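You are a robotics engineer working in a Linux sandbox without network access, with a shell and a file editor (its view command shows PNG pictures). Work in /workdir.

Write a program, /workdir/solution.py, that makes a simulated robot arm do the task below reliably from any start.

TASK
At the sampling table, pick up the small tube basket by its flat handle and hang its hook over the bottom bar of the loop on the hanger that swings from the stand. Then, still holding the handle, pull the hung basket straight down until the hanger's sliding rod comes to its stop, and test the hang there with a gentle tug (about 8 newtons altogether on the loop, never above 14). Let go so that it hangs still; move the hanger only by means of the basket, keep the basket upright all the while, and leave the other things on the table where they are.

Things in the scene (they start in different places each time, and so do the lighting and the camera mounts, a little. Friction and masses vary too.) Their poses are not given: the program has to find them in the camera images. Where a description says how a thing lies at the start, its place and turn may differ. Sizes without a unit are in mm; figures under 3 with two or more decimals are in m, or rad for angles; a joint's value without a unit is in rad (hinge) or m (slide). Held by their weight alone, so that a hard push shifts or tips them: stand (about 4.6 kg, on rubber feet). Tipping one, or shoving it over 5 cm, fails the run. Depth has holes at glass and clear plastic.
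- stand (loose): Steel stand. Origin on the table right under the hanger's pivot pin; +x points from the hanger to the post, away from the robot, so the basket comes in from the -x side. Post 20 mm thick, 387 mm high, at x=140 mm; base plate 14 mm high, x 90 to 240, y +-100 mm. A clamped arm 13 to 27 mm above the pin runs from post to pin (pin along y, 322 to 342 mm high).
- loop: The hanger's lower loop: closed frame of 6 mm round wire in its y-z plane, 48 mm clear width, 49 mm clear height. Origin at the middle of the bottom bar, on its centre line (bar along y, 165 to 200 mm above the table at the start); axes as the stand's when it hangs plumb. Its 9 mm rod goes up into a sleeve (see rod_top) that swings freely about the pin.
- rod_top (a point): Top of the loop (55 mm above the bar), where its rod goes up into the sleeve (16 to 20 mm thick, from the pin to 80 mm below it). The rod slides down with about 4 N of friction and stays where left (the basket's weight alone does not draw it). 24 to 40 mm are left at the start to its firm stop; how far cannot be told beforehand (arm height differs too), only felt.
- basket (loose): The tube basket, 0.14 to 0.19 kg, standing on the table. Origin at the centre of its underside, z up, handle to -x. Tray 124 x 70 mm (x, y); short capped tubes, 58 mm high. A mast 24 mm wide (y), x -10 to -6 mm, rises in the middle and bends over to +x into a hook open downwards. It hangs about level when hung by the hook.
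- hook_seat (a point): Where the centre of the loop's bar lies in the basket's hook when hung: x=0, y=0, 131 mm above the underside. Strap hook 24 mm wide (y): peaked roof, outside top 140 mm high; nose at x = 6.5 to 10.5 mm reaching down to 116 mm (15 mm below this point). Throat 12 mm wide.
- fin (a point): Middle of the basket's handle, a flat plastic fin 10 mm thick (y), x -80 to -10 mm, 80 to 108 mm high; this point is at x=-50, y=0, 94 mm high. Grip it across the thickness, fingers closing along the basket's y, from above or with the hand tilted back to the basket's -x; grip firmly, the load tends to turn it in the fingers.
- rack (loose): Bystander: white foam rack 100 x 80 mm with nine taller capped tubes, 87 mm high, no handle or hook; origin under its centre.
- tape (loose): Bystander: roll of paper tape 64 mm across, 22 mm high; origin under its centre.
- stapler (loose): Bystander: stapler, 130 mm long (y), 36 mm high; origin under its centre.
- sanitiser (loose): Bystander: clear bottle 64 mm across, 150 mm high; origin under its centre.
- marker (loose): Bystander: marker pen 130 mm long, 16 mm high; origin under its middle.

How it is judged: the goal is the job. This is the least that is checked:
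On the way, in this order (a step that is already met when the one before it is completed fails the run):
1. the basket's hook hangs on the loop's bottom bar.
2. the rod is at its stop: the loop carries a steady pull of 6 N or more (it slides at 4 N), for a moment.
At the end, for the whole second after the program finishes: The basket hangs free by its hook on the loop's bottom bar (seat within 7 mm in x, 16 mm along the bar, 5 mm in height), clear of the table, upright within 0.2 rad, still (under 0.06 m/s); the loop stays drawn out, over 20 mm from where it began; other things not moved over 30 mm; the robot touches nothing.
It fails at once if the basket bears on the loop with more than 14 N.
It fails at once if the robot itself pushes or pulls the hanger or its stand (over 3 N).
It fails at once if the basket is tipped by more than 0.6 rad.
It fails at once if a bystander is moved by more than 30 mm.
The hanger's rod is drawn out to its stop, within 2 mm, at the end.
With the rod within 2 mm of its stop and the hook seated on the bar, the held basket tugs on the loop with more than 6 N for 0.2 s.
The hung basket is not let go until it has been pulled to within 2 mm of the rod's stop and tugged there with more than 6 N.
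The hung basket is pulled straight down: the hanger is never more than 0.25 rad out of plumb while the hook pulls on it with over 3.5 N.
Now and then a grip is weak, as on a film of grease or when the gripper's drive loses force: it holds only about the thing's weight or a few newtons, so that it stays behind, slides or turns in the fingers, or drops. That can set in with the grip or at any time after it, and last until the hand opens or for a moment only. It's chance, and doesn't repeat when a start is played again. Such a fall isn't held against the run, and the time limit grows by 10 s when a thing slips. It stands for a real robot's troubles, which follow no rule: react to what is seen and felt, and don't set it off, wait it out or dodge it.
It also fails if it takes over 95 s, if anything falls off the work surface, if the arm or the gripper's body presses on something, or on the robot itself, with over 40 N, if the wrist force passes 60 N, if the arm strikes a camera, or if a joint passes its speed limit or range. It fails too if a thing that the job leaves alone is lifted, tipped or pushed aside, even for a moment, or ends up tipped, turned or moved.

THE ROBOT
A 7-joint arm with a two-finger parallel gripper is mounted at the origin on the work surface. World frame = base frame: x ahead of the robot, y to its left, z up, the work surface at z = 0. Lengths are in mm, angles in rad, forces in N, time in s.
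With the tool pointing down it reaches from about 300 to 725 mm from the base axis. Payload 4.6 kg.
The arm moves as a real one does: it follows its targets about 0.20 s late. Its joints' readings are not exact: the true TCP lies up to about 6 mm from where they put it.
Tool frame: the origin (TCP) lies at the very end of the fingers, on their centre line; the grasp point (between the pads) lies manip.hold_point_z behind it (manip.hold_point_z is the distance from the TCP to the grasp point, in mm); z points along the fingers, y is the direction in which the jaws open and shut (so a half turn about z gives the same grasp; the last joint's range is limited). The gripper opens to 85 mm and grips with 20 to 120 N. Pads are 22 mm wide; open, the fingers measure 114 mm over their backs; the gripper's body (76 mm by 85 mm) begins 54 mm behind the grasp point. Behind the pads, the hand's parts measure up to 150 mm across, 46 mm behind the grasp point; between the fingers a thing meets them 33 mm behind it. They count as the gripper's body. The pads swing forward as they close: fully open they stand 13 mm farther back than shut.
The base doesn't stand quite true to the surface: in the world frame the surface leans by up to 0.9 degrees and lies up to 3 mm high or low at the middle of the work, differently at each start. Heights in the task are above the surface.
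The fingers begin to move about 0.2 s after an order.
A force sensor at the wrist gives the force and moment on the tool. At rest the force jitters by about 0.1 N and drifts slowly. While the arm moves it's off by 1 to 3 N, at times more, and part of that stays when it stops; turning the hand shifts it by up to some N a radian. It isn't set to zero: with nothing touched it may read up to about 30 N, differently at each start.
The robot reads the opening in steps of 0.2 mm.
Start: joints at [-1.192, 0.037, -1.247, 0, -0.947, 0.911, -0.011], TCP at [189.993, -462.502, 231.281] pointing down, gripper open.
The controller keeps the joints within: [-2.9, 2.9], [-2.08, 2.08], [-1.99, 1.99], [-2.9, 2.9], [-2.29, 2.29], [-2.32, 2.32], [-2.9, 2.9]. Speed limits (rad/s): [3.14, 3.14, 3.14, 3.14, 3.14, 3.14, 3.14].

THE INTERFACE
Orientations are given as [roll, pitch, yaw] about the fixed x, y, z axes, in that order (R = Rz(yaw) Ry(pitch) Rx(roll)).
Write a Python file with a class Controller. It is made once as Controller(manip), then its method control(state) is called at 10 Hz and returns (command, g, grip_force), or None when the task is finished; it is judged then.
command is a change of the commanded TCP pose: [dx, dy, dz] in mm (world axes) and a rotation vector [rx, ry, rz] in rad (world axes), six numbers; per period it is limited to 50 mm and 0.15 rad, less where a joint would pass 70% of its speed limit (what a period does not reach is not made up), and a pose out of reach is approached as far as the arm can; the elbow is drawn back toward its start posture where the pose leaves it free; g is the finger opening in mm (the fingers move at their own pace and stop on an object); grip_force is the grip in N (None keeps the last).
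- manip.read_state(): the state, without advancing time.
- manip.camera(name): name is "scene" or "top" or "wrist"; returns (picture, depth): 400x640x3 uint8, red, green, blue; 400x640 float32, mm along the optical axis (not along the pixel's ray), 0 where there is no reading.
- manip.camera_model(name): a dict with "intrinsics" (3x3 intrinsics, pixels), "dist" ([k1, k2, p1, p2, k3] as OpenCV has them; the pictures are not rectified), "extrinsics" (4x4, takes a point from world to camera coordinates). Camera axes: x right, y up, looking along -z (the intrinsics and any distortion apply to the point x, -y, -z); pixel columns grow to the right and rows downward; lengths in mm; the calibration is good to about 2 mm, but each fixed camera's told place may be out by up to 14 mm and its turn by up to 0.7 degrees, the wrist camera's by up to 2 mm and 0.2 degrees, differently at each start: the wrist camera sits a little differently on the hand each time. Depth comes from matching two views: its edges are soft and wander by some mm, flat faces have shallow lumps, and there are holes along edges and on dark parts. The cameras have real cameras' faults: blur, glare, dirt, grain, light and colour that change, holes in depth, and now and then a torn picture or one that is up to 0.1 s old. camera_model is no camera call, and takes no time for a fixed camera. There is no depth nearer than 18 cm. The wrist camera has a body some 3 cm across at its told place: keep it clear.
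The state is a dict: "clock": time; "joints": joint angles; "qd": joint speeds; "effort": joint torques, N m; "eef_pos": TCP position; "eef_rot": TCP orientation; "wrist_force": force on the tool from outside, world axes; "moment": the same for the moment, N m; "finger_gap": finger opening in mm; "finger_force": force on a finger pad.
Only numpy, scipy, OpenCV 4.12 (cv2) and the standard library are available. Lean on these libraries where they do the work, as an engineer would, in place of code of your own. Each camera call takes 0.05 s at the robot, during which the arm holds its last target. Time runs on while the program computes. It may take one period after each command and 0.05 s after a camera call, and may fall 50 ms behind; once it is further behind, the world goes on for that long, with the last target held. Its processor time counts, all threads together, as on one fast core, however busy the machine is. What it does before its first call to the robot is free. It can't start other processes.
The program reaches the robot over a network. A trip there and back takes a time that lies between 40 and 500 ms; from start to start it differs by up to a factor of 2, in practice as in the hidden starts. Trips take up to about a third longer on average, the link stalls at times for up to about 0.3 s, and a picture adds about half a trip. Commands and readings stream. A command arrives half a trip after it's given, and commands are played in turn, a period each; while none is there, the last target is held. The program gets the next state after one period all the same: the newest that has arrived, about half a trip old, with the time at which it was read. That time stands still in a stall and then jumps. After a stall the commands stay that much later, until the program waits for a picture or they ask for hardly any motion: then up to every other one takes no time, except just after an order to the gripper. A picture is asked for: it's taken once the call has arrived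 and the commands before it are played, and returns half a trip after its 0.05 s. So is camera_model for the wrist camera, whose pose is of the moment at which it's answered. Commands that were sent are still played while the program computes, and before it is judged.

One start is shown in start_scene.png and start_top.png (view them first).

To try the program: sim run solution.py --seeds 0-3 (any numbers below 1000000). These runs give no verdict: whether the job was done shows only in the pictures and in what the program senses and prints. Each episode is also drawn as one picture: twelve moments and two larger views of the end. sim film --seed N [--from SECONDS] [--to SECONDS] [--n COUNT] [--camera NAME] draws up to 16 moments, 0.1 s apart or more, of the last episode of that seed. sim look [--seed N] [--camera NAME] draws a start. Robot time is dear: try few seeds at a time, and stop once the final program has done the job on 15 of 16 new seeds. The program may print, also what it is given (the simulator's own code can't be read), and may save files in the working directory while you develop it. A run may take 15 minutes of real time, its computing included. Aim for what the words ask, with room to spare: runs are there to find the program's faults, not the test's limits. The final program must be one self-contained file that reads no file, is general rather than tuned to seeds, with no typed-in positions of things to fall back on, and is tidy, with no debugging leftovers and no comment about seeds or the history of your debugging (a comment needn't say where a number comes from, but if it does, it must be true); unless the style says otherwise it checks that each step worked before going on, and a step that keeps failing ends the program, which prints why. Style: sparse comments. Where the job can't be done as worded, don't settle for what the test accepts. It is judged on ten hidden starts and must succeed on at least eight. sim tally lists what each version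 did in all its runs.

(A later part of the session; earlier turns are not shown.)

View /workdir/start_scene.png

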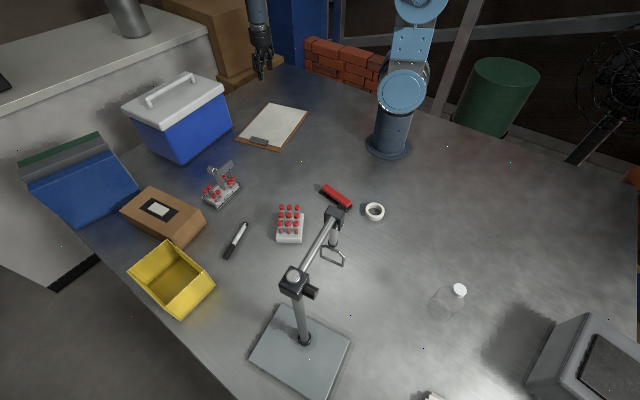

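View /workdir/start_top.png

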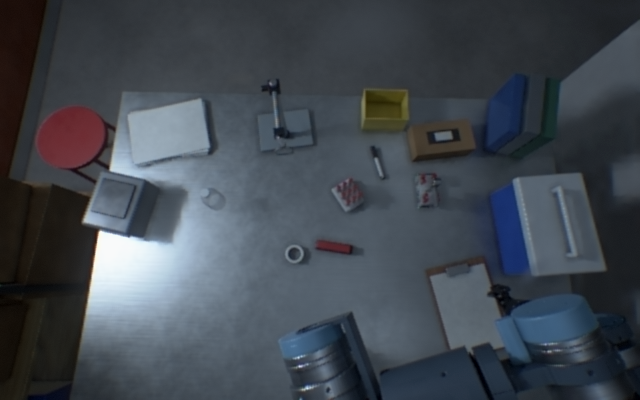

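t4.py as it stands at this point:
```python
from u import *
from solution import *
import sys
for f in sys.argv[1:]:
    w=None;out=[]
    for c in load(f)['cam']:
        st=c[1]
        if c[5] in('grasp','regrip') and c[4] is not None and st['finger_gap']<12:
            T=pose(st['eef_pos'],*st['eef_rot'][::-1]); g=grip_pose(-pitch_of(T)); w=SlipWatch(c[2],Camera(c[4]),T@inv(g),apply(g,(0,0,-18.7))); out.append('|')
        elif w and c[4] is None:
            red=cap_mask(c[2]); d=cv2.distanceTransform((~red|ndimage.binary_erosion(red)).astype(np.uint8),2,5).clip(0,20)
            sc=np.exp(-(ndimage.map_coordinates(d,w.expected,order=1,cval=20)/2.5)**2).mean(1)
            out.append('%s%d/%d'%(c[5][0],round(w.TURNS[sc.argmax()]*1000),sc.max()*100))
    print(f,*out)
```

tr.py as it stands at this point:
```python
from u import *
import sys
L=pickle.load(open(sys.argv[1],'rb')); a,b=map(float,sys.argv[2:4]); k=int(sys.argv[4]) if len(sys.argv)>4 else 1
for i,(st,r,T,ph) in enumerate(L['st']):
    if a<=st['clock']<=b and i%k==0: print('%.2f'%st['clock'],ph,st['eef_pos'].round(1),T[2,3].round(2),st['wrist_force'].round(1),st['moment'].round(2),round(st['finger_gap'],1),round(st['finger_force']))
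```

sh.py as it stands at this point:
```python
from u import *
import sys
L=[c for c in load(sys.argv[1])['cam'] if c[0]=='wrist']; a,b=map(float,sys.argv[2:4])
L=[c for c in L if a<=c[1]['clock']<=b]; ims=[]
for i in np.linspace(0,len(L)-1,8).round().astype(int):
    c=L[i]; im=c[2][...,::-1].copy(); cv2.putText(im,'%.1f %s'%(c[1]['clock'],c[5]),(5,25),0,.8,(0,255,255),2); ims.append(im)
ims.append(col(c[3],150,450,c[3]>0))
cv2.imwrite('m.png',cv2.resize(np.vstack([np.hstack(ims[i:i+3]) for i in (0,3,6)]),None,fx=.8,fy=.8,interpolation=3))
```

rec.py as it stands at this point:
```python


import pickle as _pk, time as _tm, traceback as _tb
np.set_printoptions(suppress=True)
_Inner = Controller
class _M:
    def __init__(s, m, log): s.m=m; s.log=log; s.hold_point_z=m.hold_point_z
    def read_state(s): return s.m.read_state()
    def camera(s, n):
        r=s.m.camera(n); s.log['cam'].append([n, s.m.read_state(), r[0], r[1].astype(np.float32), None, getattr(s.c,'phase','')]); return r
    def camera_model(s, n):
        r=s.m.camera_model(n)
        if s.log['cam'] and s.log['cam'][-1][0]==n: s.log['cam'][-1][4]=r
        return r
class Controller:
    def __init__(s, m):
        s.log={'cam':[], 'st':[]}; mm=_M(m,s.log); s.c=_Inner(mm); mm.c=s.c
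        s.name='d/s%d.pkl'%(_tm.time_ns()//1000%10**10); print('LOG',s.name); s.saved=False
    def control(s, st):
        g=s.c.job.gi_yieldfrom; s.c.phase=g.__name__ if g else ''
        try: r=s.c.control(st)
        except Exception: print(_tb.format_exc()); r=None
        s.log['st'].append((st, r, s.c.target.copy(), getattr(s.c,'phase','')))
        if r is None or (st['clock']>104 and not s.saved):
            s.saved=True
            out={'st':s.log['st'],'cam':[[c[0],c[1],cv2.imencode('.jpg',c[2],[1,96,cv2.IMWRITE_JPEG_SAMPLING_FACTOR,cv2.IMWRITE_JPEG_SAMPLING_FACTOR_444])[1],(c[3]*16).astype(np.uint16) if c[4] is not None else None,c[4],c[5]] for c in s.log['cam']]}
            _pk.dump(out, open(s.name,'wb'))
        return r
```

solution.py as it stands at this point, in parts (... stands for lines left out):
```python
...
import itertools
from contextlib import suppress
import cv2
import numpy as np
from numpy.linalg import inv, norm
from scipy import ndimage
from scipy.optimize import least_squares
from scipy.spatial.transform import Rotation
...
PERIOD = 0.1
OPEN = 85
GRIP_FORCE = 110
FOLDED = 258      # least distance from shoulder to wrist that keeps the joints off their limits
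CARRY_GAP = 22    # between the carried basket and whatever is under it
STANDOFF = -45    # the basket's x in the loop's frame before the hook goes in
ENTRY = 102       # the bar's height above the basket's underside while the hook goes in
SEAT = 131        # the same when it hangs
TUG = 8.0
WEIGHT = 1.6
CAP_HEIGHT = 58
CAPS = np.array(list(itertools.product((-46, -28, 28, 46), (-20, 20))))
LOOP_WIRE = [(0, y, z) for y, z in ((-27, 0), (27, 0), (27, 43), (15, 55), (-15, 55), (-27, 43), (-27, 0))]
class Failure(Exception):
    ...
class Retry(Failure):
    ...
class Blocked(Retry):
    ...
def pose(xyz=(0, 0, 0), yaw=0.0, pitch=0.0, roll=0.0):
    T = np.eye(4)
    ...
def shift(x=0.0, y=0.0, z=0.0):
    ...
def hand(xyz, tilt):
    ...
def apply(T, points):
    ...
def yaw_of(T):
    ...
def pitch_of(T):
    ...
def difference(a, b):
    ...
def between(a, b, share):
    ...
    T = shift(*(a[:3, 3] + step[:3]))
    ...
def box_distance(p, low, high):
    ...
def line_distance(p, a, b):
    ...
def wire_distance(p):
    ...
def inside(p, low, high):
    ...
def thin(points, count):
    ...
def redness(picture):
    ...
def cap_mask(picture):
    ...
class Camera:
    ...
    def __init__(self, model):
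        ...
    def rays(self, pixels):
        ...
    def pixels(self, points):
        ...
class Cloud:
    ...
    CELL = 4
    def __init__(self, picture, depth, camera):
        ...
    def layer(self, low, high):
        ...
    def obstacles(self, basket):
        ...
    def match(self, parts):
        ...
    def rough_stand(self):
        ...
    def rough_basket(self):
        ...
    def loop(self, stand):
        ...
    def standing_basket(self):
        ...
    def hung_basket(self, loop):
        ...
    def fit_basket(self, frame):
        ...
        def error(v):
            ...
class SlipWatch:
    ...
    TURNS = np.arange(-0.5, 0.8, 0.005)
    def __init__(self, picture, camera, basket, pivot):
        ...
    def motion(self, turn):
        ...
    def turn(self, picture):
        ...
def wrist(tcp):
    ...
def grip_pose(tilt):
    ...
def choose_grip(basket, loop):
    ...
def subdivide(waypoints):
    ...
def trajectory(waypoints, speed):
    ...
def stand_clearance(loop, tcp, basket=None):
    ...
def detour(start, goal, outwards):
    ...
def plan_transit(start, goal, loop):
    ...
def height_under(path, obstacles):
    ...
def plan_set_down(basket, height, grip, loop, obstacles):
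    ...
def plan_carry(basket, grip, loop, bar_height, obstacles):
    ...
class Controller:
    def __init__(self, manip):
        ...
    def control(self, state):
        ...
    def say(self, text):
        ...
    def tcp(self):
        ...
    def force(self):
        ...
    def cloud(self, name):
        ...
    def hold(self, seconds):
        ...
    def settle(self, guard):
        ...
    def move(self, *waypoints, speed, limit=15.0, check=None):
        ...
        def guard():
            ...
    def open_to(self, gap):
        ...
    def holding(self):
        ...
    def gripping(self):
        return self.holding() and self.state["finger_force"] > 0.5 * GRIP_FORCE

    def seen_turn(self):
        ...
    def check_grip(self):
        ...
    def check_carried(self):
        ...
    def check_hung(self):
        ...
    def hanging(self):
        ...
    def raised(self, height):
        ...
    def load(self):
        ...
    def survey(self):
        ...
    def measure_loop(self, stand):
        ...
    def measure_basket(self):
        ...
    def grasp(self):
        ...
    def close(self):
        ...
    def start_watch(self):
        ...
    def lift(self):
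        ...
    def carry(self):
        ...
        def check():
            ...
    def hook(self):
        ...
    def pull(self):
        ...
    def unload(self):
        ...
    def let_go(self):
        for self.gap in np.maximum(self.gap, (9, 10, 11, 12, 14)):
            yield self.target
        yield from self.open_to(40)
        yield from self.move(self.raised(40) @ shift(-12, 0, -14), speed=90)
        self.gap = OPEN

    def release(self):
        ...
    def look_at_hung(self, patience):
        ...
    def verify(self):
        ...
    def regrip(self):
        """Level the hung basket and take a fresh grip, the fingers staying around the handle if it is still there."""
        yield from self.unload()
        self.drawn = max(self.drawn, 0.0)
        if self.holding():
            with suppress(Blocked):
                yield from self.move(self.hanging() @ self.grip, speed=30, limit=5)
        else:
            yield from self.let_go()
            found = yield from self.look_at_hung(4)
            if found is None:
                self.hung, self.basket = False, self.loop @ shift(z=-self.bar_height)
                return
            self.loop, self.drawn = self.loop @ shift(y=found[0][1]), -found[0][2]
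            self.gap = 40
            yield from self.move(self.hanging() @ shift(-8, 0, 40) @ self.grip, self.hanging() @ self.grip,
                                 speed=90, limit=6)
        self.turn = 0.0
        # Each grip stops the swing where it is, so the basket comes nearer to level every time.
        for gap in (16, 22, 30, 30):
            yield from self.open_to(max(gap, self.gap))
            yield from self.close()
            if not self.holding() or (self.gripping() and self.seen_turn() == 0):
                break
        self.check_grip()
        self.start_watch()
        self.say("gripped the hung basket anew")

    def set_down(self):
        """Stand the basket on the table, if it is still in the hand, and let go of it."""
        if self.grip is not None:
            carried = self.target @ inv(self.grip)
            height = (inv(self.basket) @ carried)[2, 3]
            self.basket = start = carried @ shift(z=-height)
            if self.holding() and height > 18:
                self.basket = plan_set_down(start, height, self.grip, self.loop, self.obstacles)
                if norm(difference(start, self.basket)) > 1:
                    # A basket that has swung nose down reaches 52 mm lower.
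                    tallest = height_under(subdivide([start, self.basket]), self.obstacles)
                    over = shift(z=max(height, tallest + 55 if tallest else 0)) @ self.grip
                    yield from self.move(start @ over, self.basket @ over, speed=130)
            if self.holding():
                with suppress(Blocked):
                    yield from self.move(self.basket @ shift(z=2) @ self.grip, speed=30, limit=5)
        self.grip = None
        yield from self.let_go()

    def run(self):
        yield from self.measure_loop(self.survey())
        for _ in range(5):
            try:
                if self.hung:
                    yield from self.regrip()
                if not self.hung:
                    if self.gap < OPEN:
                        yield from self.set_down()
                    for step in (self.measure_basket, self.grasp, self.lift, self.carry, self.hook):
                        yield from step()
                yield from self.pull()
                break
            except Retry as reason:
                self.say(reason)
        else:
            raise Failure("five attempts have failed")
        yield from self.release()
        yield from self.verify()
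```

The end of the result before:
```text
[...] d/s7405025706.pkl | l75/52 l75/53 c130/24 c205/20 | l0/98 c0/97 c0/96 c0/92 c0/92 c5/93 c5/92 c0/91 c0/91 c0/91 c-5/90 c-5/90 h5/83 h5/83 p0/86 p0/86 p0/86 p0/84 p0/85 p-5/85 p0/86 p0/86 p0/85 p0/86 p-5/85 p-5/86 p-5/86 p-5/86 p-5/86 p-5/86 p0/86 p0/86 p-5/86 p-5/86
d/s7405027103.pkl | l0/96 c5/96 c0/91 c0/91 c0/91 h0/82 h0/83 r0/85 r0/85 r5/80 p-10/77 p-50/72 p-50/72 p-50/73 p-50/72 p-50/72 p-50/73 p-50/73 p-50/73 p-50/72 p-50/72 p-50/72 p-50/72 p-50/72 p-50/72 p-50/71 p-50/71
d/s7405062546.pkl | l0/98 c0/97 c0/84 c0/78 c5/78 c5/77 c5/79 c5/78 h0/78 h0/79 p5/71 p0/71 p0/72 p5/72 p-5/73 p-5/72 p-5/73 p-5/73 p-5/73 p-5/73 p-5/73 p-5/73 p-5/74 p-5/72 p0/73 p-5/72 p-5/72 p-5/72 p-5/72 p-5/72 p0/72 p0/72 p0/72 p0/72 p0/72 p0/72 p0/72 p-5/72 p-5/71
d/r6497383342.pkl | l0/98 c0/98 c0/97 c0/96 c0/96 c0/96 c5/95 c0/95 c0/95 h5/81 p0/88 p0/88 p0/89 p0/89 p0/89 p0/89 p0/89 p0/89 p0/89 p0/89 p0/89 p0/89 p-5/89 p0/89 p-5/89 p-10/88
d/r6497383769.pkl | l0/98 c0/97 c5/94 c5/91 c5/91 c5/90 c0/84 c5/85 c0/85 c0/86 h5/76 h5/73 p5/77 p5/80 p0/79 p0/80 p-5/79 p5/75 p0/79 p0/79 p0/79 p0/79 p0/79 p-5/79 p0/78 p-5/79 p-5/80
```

```bash
cd /workdir; python3 - <<'E'
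s=open('p_ctrl.py').read()
s=s.replace("self.raised(40) @ shift(-12, 0, -14)","self.raised(15) @ shift(z=-35)")
s=s.replace("self.hung, self.basket = False, self.loop @ shift(z=-self.bar_height)","self.hung, self.grip, self.basket = False, None, self.loop @ shift(z=-self.bar_height)")
s=s.replace('''        yield from self.measure_loop(self.survey())
        for _ in range(5):''','''        stand, loop_known = self.survey(), False
        for _ in range(5):''')
s=s.replace('''                    for step in (self.measure_basket, self.grasp, self.lift, self.carry, self.hook):
                        yield from step()
''','''                    if not loop_known:
                        yield from self.measure_loop(stand)
                        loop_known = True
                    for step in (self.measure_basket, self.grasp, self.lift, self.carry):
                        yield from step()
                    loop_known = False
                    yield from self.hook()
''')
open('p_ctrl.py','w').write(s)
s=open('rec.py').read()
s=s.replace("        try: r=s.c.control(st)\n","        st=s.fake(st)\n        try: r=s.inject(st,s.c.control(st))\n").replace("def read_state(s): return s.m.read_state()","def read_state(s): return s.o.fake(s.m.read_state())").replace("mm.c=s.c","mm.c=s.c; mm.o=s; s.t0=None; s.on=False; s.over=False")
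s+='''    def fake(s, st):
        return dict(st,finger_force=107.) if s.on and INJ[4] and st['finger_gap']>5 else st
    def inject(s, st, r):
        if not INJ or r is None or s.over: return r
        ph,delay,dur,gap,_=INJ
        if s.t0 is None and s.c.phase==ph: s.t0=st['clock']+delay
        if s.t0 is None or st['clock']<s.t0: return r
        if st['clock']>s.t0+dur or r[1]>12: s.over=True; s.on=False; print('INJ off',st['clock']); return r
        if not s.on: print('INJ on',st['clock'],INJ)
        s.on=True
        return r[0],max(gap,r[1]),r[2]
'''
open('rec.py','w').write(s)
E
cat > go.sh <<'E'
cd /workdir; cat p_vision.py p_ctrl.py > solution.py; (cat solution.py rec.py; echo "INJ=${2:-None}") > dev.py; sim run dev.py --seeds $1 | grep -v -E "printed:|^[0-9]+ run" | sed 's/(forces smoothed.*limit)//'
E
bash go.sh 30-35
```

```text
seed 30: ran (43.3 s, 0.5 s of it while the program computed)
  peaks : {'wrist_N': 6.32, 'joint_speed': 0.31}
    LOG d/s8186509446.pkl
      4.1 s  loop found, bar 172 mm above the table
     11.7 s  basket lifted
     34.9 s  stop felt after 29 mm, tugged with 7.4 to 7.7 N
     41.9 s  done: the basket hangs 28 mm down, off centre by 1 and -1 mm, tilt 0.00 rad, swing 0.4 mm
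seed 31: ran (61.48 s, 0.62 s of it while the program computed)
  peaks : {'wrist_N': 6.73, 'joint_speed': 0.32}
    LOG d/s8186517490.pkl
      4.0 s  loop found, bar 187 mm above the table
     11.7 s  basket lifted
     12.8 s  the basket has slipped in the fingers
     22.8 s  basket lifted
     52.4 s  stop felt after 42 mm, tugged with 7.5 to 8.1 N
     60.1 s  done: the basket hangs 41 mm down, off centre by 1 and -3 mm, tilt 0.00 rad, swing 0.2 mm
seed 32: ran (63.03 s, 0.66 s of it while the program computed)
  peaks : {'wrist_N': 18.37, 'joint_speed': 0.46}
    LOG d/s8186513267.pkl
      4.7 s  loop found, bar 172 mm above the table
     11.5 s  the grip has lost its force
     20.6 s  basket lifted
     21.7 s  the basket has slipped in the fingers
     32.4 s  basket lifted
     54.2 s  stop felt after 28 mm, tugged with 7.8 to 8.2 N
     61.6 s  done: the basket hangs 27 mm down, off centre by 1 and -0 mm, tilt 0.00 rad, swing 0.3 mm
seed 33: ran (53.51 s, 0.55 s of it while the program computed)
  peaks : {'wrist_N': 6.31, 'joint_speed': 0.46}
    LOG d/s8186513914.pkl
      4.2 s  loop found, bar 184 mm above the table
     13.2 s  basket lifted
     44.6 s  stop felt after 37 mm, tugged with 7.5 to 8.3 N
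     52.1 s  done: the basket hangs 36 mm down, off centre by 0 and -1 mm, tilt 0.00 rad, swing 0.1 mm
seed 34: ran (52.44 s, 0.51 s of it while the program computed)
  peaks : {'wrist_N': 7.59, 'joint_speed': 0.68}
    LOG d/s8245862964.pkl
      4.8 s  loop found, bar 180 mm above the table
     15.1 s  basket lifted
     43.9 s  stop felt after 30 mm, tugged with 8.1 to 8.8 N
     51.0 s  done: the basket hangs 29 mm down, off centre by 0 and 0 mm, tilt 0.00 rad, swing 0.3 mm
seed 35: ran (72.33 s, 0.68 s of it while the program computed)
  peaks : {'wrist_N': 14.35, 'joint_speed': 0.27}
    LOG d/s8258454417.pkl
      3.6 s  loop found, bar 198 mm above the table
     10.9 s  the grip has lost its force
     20.1 s  basket lifted
     21.1 s  the basket has slipped in the fingers
     32.1 s  basket lifted
     63.7 s  stop felt after 42 mm, tugged with 7.9 to 9.2 N
     70.9 s  done: the basket hangs 41 mm down, off centre by 1 and -1 mm, tilt 0.00 rad, swing 0.2 mm
seed 30 drawn, picture: /workdir/pics/film_31_30.png
seed 31 drawn, picture: /workdir/pics/film_31_31.png
seed 32 drawn, picture: /workdir/pics/film_31_32.png
seed 33 drawn, picture: /workdir/pics/film_31_33.png
seed 34 drawn, picture: /workdir/pics/film_31_34.png
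seed 35 drawn, picture: /workdir/pics/film_31_35.png
```

```bash
cd /workdir; python3 t4.py d/s8186517490.pkl d/s8186513267.pkl d/s8258454417.pkl | cut -c1-200; python3 tr.py d/s8186517490.pkl 9.5 17 2; echo; python3 tr.py d/s8186513267.pkl 9.8 12 2; python3 tr.py d/s8186513267.pkl 18.5 26 1; sim film --seed 32 --from 19.5 --to 26 --n 16 --camera scene;  cp $(ls -t pics/* | head -1) m2.png; python3 sh.py d/s8186513267.pkl 17 32
```

View /workdir/m.png

View /workdir/m2.png

```text
d/s8186517490.pkl | l15/89 c220/50 c225/50 | l0/98 c0/97 c0/96 c0/97 c0/96 h5/87 p5/87 p0/87 p5/87 p0/87 p0/88 p0/87 p0/87 p0/87 p0/87 p0/87 p0/87 p0/87 p0/87 p0/87 p0/87 p0/87 p0/87 p0/86 p-5/85 p-5/
d/s8186513267.pkl | | l0/98 c140/75 c140/75 | l0/98 c0/97 c0/95 c0/95 c0/92 c0/92 h5/79 p0/82 p0/83 p0/84 p-5/83 p0/84 p0/84 p0/84 p0/83 p0/83 p-5/84 p-5/83 p-5/83 p-5/83 p-10/81 p-10/81
d/s8258454417.pkl | | l15/93 c95/75 c95/76 | l0/96 c0/96 c0/94 c0/92 c-5/93 c0/93 c0/92 c0/92 h5/86 p0/86 p0/87 p0/87 p-5/86 p-5/87 p0/86 p0/87 p-5/86 p0/86 p0/86 p0/86 p-5/86 p0/86 p0/86 p0/86 p-5/85
9.61 grasp [516.1   1.4  77.1] 77.02 [-17.9  -7.7   1.3] [-0.17  0.73  0.14] 12.9 0
9.81 grasp [516.3   1.3  77.3] 77.02 [-18.2  -7.4   2.4] [-0.07  0.69  0.14] 8.5 107
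10.47 lift [516.3   1.4  77.3] 80.28 [-18.   -7.4   2.5] [-0.06  0.7   0.16] 8.5 107
10.67 lift [516.1   1.4  77.5] 86.81 [-17.7  -7.3  -0.6] [-0.16  0.94  0.14] 8.5 107
10.87 lift [516.1   1.5  81.4] 92.25 [-17.9  -7.5  -0.5] [-0.15  0.98  0.16] 8.5 107
11.07 lift [516.2   1.2  87.7] 93.34 [-18.   -7.6  -0.4] [-0.15  0.97  0.15] 8.5 107
11.27 lift [516.3   1.3  92.2] 93.34 [-17.9  -7.6  -0.3] [-0.15  0.97  0.15] 8.5 107
11.47 lift [516.3   1.4  93.4] 95.39 [-17.4  -7.6  -0.5] [-0.16  0.98  0.15] 8.5 107
11.92 carry [516.3   1.4  93.7] 99.42 [-17.7  -7.5  -0.1] [-0.14  0.89  0.15] 9.3 56
12.01 carry [516.2   1.4  94.5] 99.64 [-17.4  -7.3  -0.2] [-0.15  0.89  0.15] 9.3 56
12.32 carry [518.    7.2  99.4] 98.81 [-17.9  -7.5  -0.1] [-0.19  0.9   0.12] 9.3 55
12.98 set_down [529.5  35.6  99.9] 93.97 [-17.8  -7.7   0.5] [-0.12  0.83  0.16] 9.3 55
13.18 set_down [530.2  35.8  99. ] 88.15 [-18.3  -7.2   1.6] [-0.11  0.73  0.16] 9.3 55
13.38 set_down [530.   35.8  93.7] 82.33 [-18.2  -7.4   1. ] [-0.1   0.74  0.15] 9.3 54
13.57 set_down [529.9  35.8  88.1] 79.42 [-17.7  -7.5   1.1] [-0.11  0.74  0.17] 9.3 53
13.78 set_down [529.9  35.8  82.5] 79.42 [-17.4  -7.5   1.3] [-0.11  0.76  0.16] 9.3 52
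13.97 set_down [530.1  35.8  80.4] 79.42 [-18.5  -7.2   3.8] [-0.03  0.63  0.15] 9.3 52
14.18 set_down [530.3  35.8  80.2] 80.32 [-18.6  -7.6   6.3] [-0.04  0.35  0.15] 9.1 54
14.38 set_down [530.3  35.8  80.1] 80.32 [-19.3  -7.6   6.5] [-0.06  0.44  0.13] 9.1 54
14.58 set_down [530.3  35.8  80.1] 80.32 [-17.5  -7.    0.9] [-0.09  0.78  0.17] 9.6 31
14.78 set_down [530.3  35.8  80.2] 80.32 [-17.7  -7.1   1.4] [-0.14  0.71  0.15] 11.4 0
14.98 set_down [530.4  35.6  80.4] 80.32 [-17.8  -7.2   1.6] [-0.15  0.72  0.15] 14.5 0
15.18 set_down [530.3  35.5  80.4] 82.75 [-17.6  -7.4   1.3] [-0.14  0.72  0.15] 39.8 0
15.38 set_down [530.2  35.4  80.6] 94.93 [-17.6  -7.5   1.3] [-0.14  0.72  0.15] 39.9 0
15.57 set_down [528.2  35.2  84.7] 109.54 [-17.2  -7.3   1.2] [-0.14  0.72  0.14] 39.9 0
15.78 set_down [522.8  34.8  97.2] 121.71 [-17.5  -7.6   1.9] [-0.15  0.71  0.15] 39.9 0
15.98 set_down [516.5  34.9 111.4] 124.15 [-17.9  -7.2   1.4] [-0.15  0.71  0.16] 39.9 0
16.18 set_down [512.   35.  121.3] 124.15 [-17.8  -7.5   1.9] [-0.14  0.72  0.16] 39.9 0
16.38 set_down [510.6  35.  123.9] 124.15 [-17.7  -7.2   1.2] [-0.14  0.71  0.14] 39.9 0
16.58 measure_basket [510.4  35.  124.3] 134.86 [-17.6  -7.6   1.3] [-0.15  0.73  0.15] 39.9 0
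16.78 measure_basket [509.3  35.  126.5] 158.34 [-17.5  -7.7   0.9] [-0.15  0.72  0.15] 40.6 0
16.98 measure_basket [503.1  35.2 139.3] 181.47 [-18.1  -6.9   0.5] [-0.13  0.7   0.16] 68.8 0

9.87 grasp [460.4  32.4  80.6] 76.41 [ 6.2 -4.6 11.4] [-0.09  0.25 -0.03] 39.9 0
10.07 grasp [461.3  32.3  77.2] 76.41 [ 6.7 -4.7 11.3] [-0.08  0.23 -0.03] 39.9 0
10.26 grasp [461.4  32.2  76.8] 76.41 [ 6.7 -5.1 11.1] [-0.07  0.23 -0.04] 39.9 0
10.46 grasp [461.4  32.2  76.6] 76.41 [ 6.7 -4.7 11.2] [-0.08  0.24 -0.03] 39.9 0
10.67 grasp [461.4  32.2  76.6] 76.41 [ 6.8 -4.8 11.1] [-0.08  0.23 -0.03] 15.2 0
10.86 grasp [461.7  32.3  76.8] 76.41 [ 6.6 -5.3 13.3] [-0.11  0.18 -0.08] 8.6 107
11.36 lift [461.6  32.3  76.8] 79.68 [ 6.2 -5.4 13. ] [-0.16  0.14 -0.09] 8.5 107
11.57 set_down [461.3  32.5  76.7] 79.11 [ 6.9 -4.8 10.1] [-0.1   0.29 -0.05] 9.6 32
11.76 set_down [461.3  32.8  78.8] 78.82 [ 6.9 -4.8 10.1] [-0.1   0.33 -0.04] 9.6 32
11.97 set_down [461.2  32.6  79.2] 78.82 [ 6.5 -4.8 10. ] [-0.09  0.36 -0.03] 9.6 32
18.51 grasp [457.   31.5  76.5] 76.2 [ 6.5 -5.  11.1] [-0.08  0.23 -0.03] 26.7 0
18.61 grasp [457.   31.5  76.4] 76.2 [ 6.5 -4.8 11.1] [-0.07  0.22 -0.04] 15.2 0
18.71 grasp [457.   31.5  76.4] 76.2 [ 6.4 -4.9 11.3] [-0.07  0.23 -0.04] 12.1 0
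18.81 grasp [457.3  31.5  76.6] 76.2 [ 5.6 -5.6 16.3] [-0.16  0.03 -0.08] 8.6 107
18.91 grasp [457.3  31.5  76.6] 77.3 [ 5.5 -5.4 16.4] [-0.17  0.02 -0.08] 8.6 107
19.32 lift [457.3  31.5  76.6] 79.49 [ 5.6 -5.5 16.2] [-0.18  0.02 -0.08] 8.6 107
19.42 lift [457.3  31.5  76.6] 82.78 [ 6.2 -5.7 17.2] [-0.19 -0.16 -0.11] 8.6 107
19.52 lift [457.1  31.5  76.6] 86.07 [ 7.8 -5.  14.9] [-0.11 -0.3  -0.06] 8.5 107
19.62 lift [456.   31.8  77.1] 89.35 [ 6.9 -4.9  9.7] [-0.12  0.48 -0.03] 8.5 107
19.72 lift [456.2  32.1  79.6] 91.55 [ 6.6 -5.2  9.2] [-0.11  0.47 -0.03] 8.5 107
19.82 lift [456.7  31.9  83.3] 92.64 [ 6.  -5.   9.9] [-0.11  0.44 -0.05] 8.5 107
19.93 lift [457.   31.7  86.5] 92.64 [ 6.3 -4.8 10.2] [-0.13  0.45 -0.04] 8.5 107
20.02 lift [457.2  31.6  89.3] 92.64 [ 6.5 -4.9  9.5] [-0.12  0.45 -0.04] 8.5 107
20.12 lift [457.3  31.6  91.1] 92.64 [ 7.  -4.9  9.7] [-0.11  0.47 -0.04] 8.5 107
20.22 lift [457.3  31.6  92.2] 92.64 [ 6.3 -4.7  9.5] [-0.12  0.44 -0.03] 8.5 107
20.32 lift [457.3  31.6  92.6] 92.64 [ 6.4 -4.9  9.8] [-0.11  0.46 -0.04] 8.5 107
20.42 lift [457.3  31.6  92.7] 94.76 [ 6.9 -4.9  9.7] [-0.11  0.44 -0.03] 8.5 107
20.78 carry [457.3  31.5  92.8] 99.01 [ 6.4 -4.8  9.4] [-0.11  0.45 -0.05] 8.5 107
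20.88 carry [457.4  31.5  93. ] 105.37 [ 6.6 -5.2  9.5] [-0.11  0.46 -0.04] 8.5 107
20.98 carry [457.4  31.6  94. ] 113.86 [ 6.5 -5.   9.4] [-0.12  0.47 -0.04] 8.5 107
21.08 carry [457.4  31.6  96.7] 123.65 [ 6.6 -4.6  9.4] [-0.13  0.43 -0.04] 8.5 107
21.18 carry [457.4  31.6 101.4] 123.72 [ 3.3 -5.5  6.5] [-0.41  2.13 -0.07] 8.6 91
21.29 carry [457.4  31.7 108.7] 122.78 [ 7.  -4.6  9.3] [-0.12  0.44 -0.04] 8.5 108
21.77 set_down [455.7  44.8 123.8] 120.9 [ 6.8 -5.   9.5] [-0.09  0.44 -0.03] 8.5 108
21.87 set_down [455.6  45.  123.8] 118.08 [ 6.5 -4.9  9.4] [-0.1   0.44 -0.03] 8.5 108
21.97 set_down [455.5  45.  123.8] 115.26 [ 6.8 -5.1  9.9] [-0.1   0.42 -0.04] 8.5 108
22.07 set_down [455.4  45.  122.9] 112.44 [ 6.2 -5.   9.8] [-0.1   0.44 -0.04] 8.5 108
22.17 set_down [455.5  44.9 120.8] 109.63 [ 6.9 -4.4  9.9] [-0.1   0.44 -0.03] 8.5 108
22.27 set_down [455.5  44.8 117.8] 106.81 [ 6.7 -4.5  9.8] [-0.1   0.43 -0.03] 8.5 108
22.37 set_down [455.5  44.8 115.2] 103.99 [ 6.9 -4.7  9.3] [-0.11  0.44 -0.04] 8.5 108
22.47 set_down [455.5  44.7 112.3] 101.17 [ 6.6 -4.8 10.1] [-0.11  0.44 -0.04] 8.5 108
22.57 set_down [455.5  44.9 109.5] 98.35 [ 6.6 -4.7  9.7] [-0.1   0.44 -0.04] 8.5 108
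22.68 set_down [455.5  45.1 106.4] 95.53 [ 6.4 -5.1  9.7] [-0.09  0.45 -0.03] 8.5 108
22.77 set_down [455.5  45.1 103.8] 92.72 [ 7.  -5.   9.9] [-0.1   0.45 -0.03] 8.5 108
22.88 set_down [455.6  45.  100.8] 89.9 [ 7.2 -4.1 10. ] [-0.1   0.44 -0.04] 8.5 108
22.98 set_down [455.6  45.   98. ] 87.08 [ 6.5 -4.6  9.6] [-0.1   0.43 -0.04] 8.5 108
23.07 set_down [455.6  45.   95.4] 84.26 [ 6.3 -4.9  9.7] [-0.11  0.45 -0.03] 8.5 108
23.18 set_down [455.7  45.   92.4] 81.44 [ 5.4 -4.8 14. ] [-0.06 -0.23 -0.03] 8.5 109
23.27 set_down [456.9  45.   90.8] 90.83 [ 3.9 -5.2 23.4] [ 0.13 -1.56 -0.01] 8.5 110
23.38 set_down [458.2  45.   89. ] 90.83 [ 6.6 -5.2 20.7] [ 0.   -1.11 -0.05] 8.5 109
23.47 set_down [458.2  45.   86.7] 90.83 [ 4.7 -5.3 19.8] [ 0.05 -1.11 -0.02] 8.5 109
23.57 set_down [457.8  45.   87.2] 90.83 [ 7.8 -4.7 14.2] [ 0.01 -0.8  -0.04] 8.5 109
23.67 set_down [456.8  45.   88.4] 90.83 [ 6.4 -5.1 10.1] [-0.1   0.29 -0.03] 8.5 108
23.77 set_down [456.5  45.   89.5] 90.83 [ 6.7 -4.8  9.4] [-0.11  0.45 -0.04] 9.3 55
23.88 set_down [456.8  45.   90.3] 90.83 [ 6.9 -4.7 10.3] [-0.1   0.29 -0.04] 9.9 1
23.98 set_down [457.   45.1  90.8] 90.83 [ 6.9 -4.9 11.1] [-0.08  0.24 -0.04] 10.9 0
24.07 set_down [457.   45.1  90.9] 90.83 [ 6.6 -4.8 11. ] [-0.07  0.23 -0.04] 12.1 0
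24.17 set_down [457.   45.1  91. ] 90.83 [ 6.6 -4.6 11.2] [-0.07  0.24 -0.04] 14.0 0
24.27 set_down [457.  45.  91.] 90.83 [ 6.8 -4.6 11.2] [-0.08  0.23 -0.03] 26.1 0
24.37 set_down [456.9  44.9  91. ] 93.34 [ 6.7 -5.  11. ] [-0.08  0.24 -0.04] 39.4 0
24.47 set_down [456.9  44.9  91.1] 98.37 [ 6.7 -4.6 10.9] [-0.08  0.24 -0.04] 39.9 0
24.57 set_down [456.9  44.8  91.1] 105.91 [ 6.7 -5.  11. ] [-0.09  0.23 -0.03] 39.9 0
24.67 set_down [456.5  44.8  92.2] 113.45 [ 6.8 -4.1 11.3] [-0.08  0.23 -0.03] 39.9 0
24.77 set_down [455.1  44.6  95.6] 120.99 [ 7. -5. 11.] [-0.07  0.24 -0.03] 39.9 0
24.87 set_down [453.2  44.3 100.5] 128.53 [ 7.1 -5.3 10.8] [-0.08  0.24 -0.04] 39.9 0
24.98 set_down [450.5  43.9 107.8] 133.55 [ 7.3 -5.2 10.8] [-0.08  0.25 -0.04] 39.9 0
25.07 set_down [448.   43.6 114.4] 136.07 [ 7.5 -5.  10.6] [-0.08  0.24 -0.04] 39.9 0
25.17 set_down [445.2  43.2 121.7] 136.07 [ 6.5 -4.3 11.3] [-0.08  0.22 -0.04] 39.9 0
25.27 set_down [442.5  42.9 128.5] 136.07 [ 7.1 -3.9 12. ] [-0.08  0.23 -0.03] 39.9 0
25.37 set_down [441.   42.7 132.6] 136.07 [ 7.2 -4.9 11.8] [-0.07  0.23 -0.03] 39.9 0
25.48 set_down [440.   42.6 134.9] 136.07 [ 6.8 -4.7 11.2] [-0.08  0.23 -0.03] 39.9 0
25.57 set_down [439.7  42.5 135.7] 136.07 [ 6.3 -4.5 11.3] [-0.07  0.24 -0.03] 39.9 0
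25.68 set_down [439.4  42.5 136. ] 139.49 [ 6.8 -4.5 11.2] [-0.07  0.24 -0.04] 39.9 0
25.77 measure_basket [439.4  42.5 136.1] 146.33 [ 6.7 -4.7 11.1] [-0.08  0.23 -0.03] 39.9 0
25.87 measure_basket [439.3  42.5 136.3] 156.6 [ 6.6 -4.6 10.9] [-0.09  0.24 -0.04] 39.9 0
25.97 measure_basket [438.6  42.4 137.8] 166.87 [ 6.6 -5.  10.9] [-0.08  0.24 -0.04] 39.9 0
picture: /workdir/pics/part_1_32.png
```

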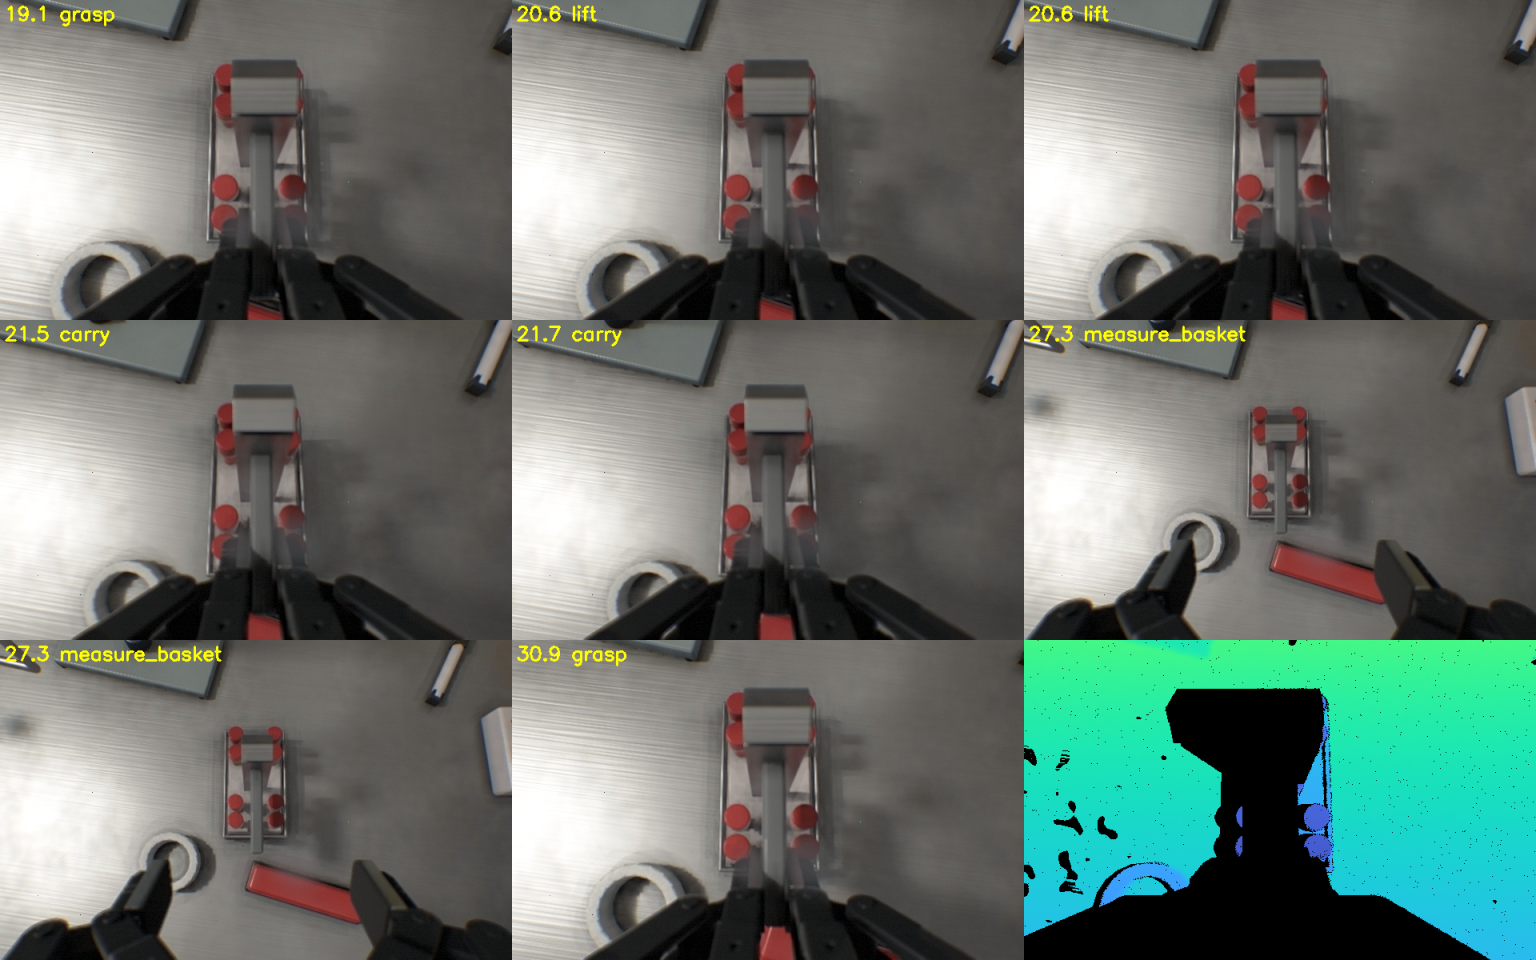

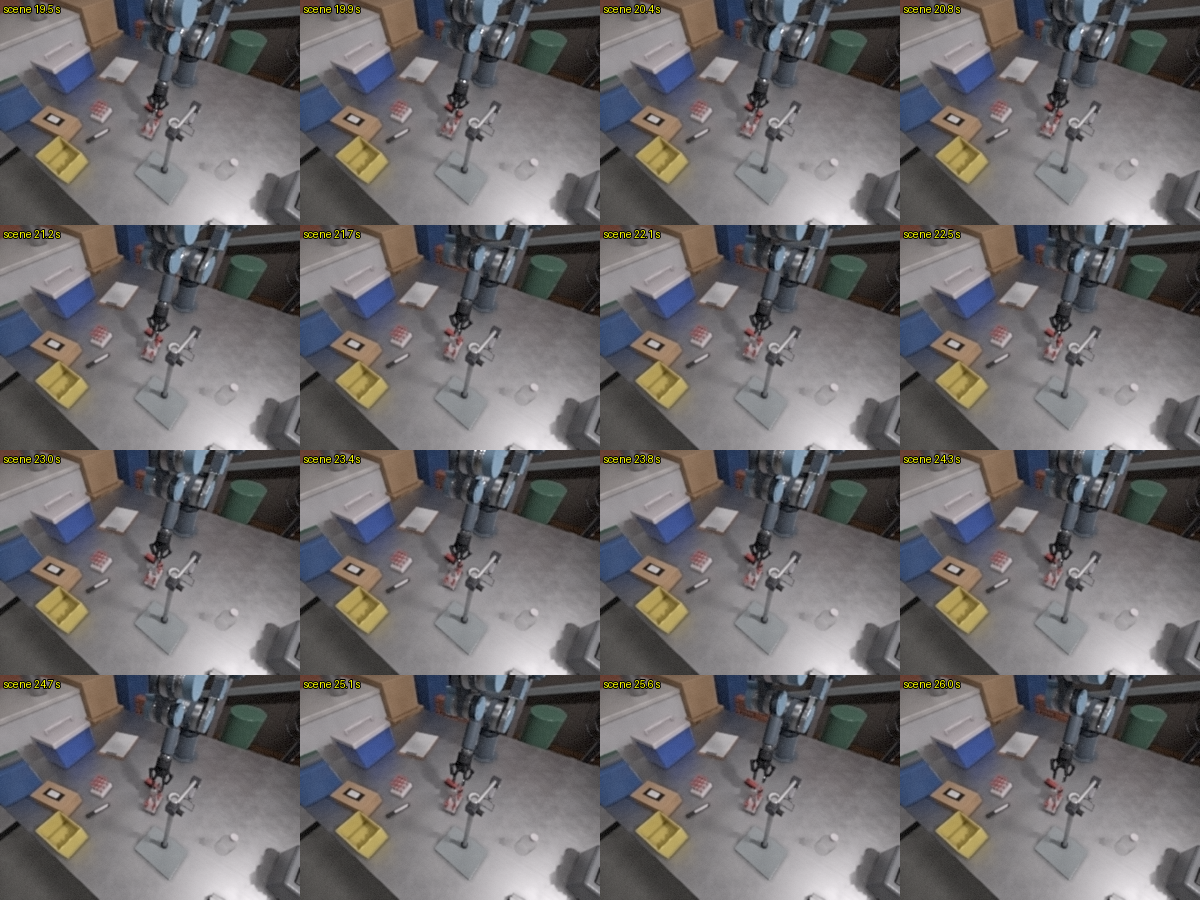

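```bash
cd /workdir; python3 - <<'E'
s=open('p_ctrl.py').read()
s=s.replace("0.5 * GRIP_FORCE","0.7 * GRIP_FORCE")
s=s.replace('''            if self.holding():
                with suppress(Blocked):
                    yield from self.move(self.basket @ shift(z=2) @ self.grip, speed=30, limit=5)
''','''            if self.holding() and height > 4:
                with suppress(Blocked):
                    yield from self.touch_down()
''')
s=s.replace('''    def run(self):''','''    def touch_down(self):
        turn = self.seen_turn()
        near = 7 - apply(self.watch.motion(0.7 if turn is None else abs(turn)), (62, 0, 0))[2]
        if (inv(self.basket) @ self.target @ inv(self.grip))[2, 3] > near + 15:
            yield from self.move(self.basket @ shift(z=near) @ self.grip, speed=50, limit=5)
        yield from self.move(self.basket @ shift(z=3) @ self.grip, speed=15, limit=3)

    def run(self):''')
s=s.replace("for _ in range(5):\n            try","for _ in range(6):\n            try").replace("five attempts","six attempts")
open('p_ctrl.py','w').write(s)
E
bash go.sh 36 "('pull',3,99,9.9,False)"; bash go.sh 37 "('pull',2.5,99,9.9,True)"; bash go.sh 38 "('hook',2.2,99,9.95,False)";  bash go.sh 39 "('hook',0.1,99,9.9,False)"
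```

```text
seed 36: ran (45.68 s, 0.5 s of it while the program computed)
  peaks : {'wrist_N': 7.11, 'joint_speed': 0.36}
    LOG d/s9022393403.pkl
      3.9 s  loop found, bar 179 mm above the table
     10.8 s  basket lifted
    INJ on 20.6583 ('pull', 3, 99, 9.9, False)
     21.1 s  the grip has weakened; squeezing harder
     21.6 s  the grip has lost its force
    INJ off 22.3
     23.7 s  gripped the hung basket anew
     37.2 s  stop felt after 35 mm, tugged with 7.3 to 7.8 N
     44.3 s  done: the basket hangs 34 mm down, off centre by 0 and -2 mm, tilt 0.01 rad, swing 0.2 mm
seed 36 drawn, picture: /workdir/pics/film_32_36.png
seed 37: ran (57.29 s, 0.48 s of it while the program computed)
  peaks : {'wrist_N': 7.45, 'joint_speed': 0.25}
    LOG d/s9083333628.pkl
      3.7 s  loop found, bar 187 mm above the table
     11.3 s  basket lifted
    INJ on 24.2583 ('pull', 2.5, 99, 9.9, True)
     38.5 s  the basket has turned -0.04 rad in the fingers
     39.9 s  the basket has turned -0.08 rad in the fingers
     41.4 s  the basket has turned -0.12 rad in the fingers
     41.4 s  the grip does not hold the pull
    INJ off 43.9167
     46.4 s  gripped the hung basket anew
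     48.4 s  stop felt after 35 mm, tugged with 8.4 to 8.7 N
     55.9 s  done: the basket hangs 34 mm down, off centre by 1 and -1 mm, tilt 0.00 rad, swing 0.3 mm
seed 37 drawn, picture: /workdir/pics/film_33_37.png
seed 38: ran (55.38 s, 0.53 s of it while the program computed)
  peaks : {'wrist_N': 6.76, 'joint_speed': 0.45}
    LOG d/s9158929466.pkl
      4.3 s  loop found, bar 183 mm above the table
     13.3 s  basket lifted
    INJ on 23.9583 ('hook', 2.2, 99, 9.95, False)
     24.3 s  the grip has lost its force
    INJ off 26.0583
     27.4 s  gripped the hung basket anew
     46.2 s  stop felt after 38 mm, tugged with 7.5 to 8.1 N
     54.0 s  done: the basket hangs 41 mm down, off centre by 0 and -2 mm, tilt 0.00 rad, swing 0.1 mm
seed 38 drawn, picture: /workdir/pics/film_34_38.png
seed 39: ran (82.44 s, 0.92 s of it while the program computed)
  peaks : {'wrist_N': 14.43, 'joint_speed': 0.45}
    LOG d/s9225397784.pkl
      4.6 s  loop found, bar 178 mm above the table
     12.6 s  basket lifted
    INJ on 18.5 ('hook', 0.1, 99, 9.9, False)
     19.5 s  the grip has lost its force
    INJ off 22.9417
     26.5 s  loop found, bar 178 mm above the table
     32.2 s  the grip has lost its force
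     40.6 s  basket lifted
     42.2 s  the basket has slipped in the fingers
     53.6 s  basket lifted
     74.0 s  stop felt after 31 mm, tugged with 7.6 to 8.3 N
     81.1 s  done: the basket hangs 30 mm down, off centre by 1 and -2 mm, tilt 0.00 rad, swing 0.2 mm
seed 39 drawn, picture: /workdir/pics/film_35_39.png
```

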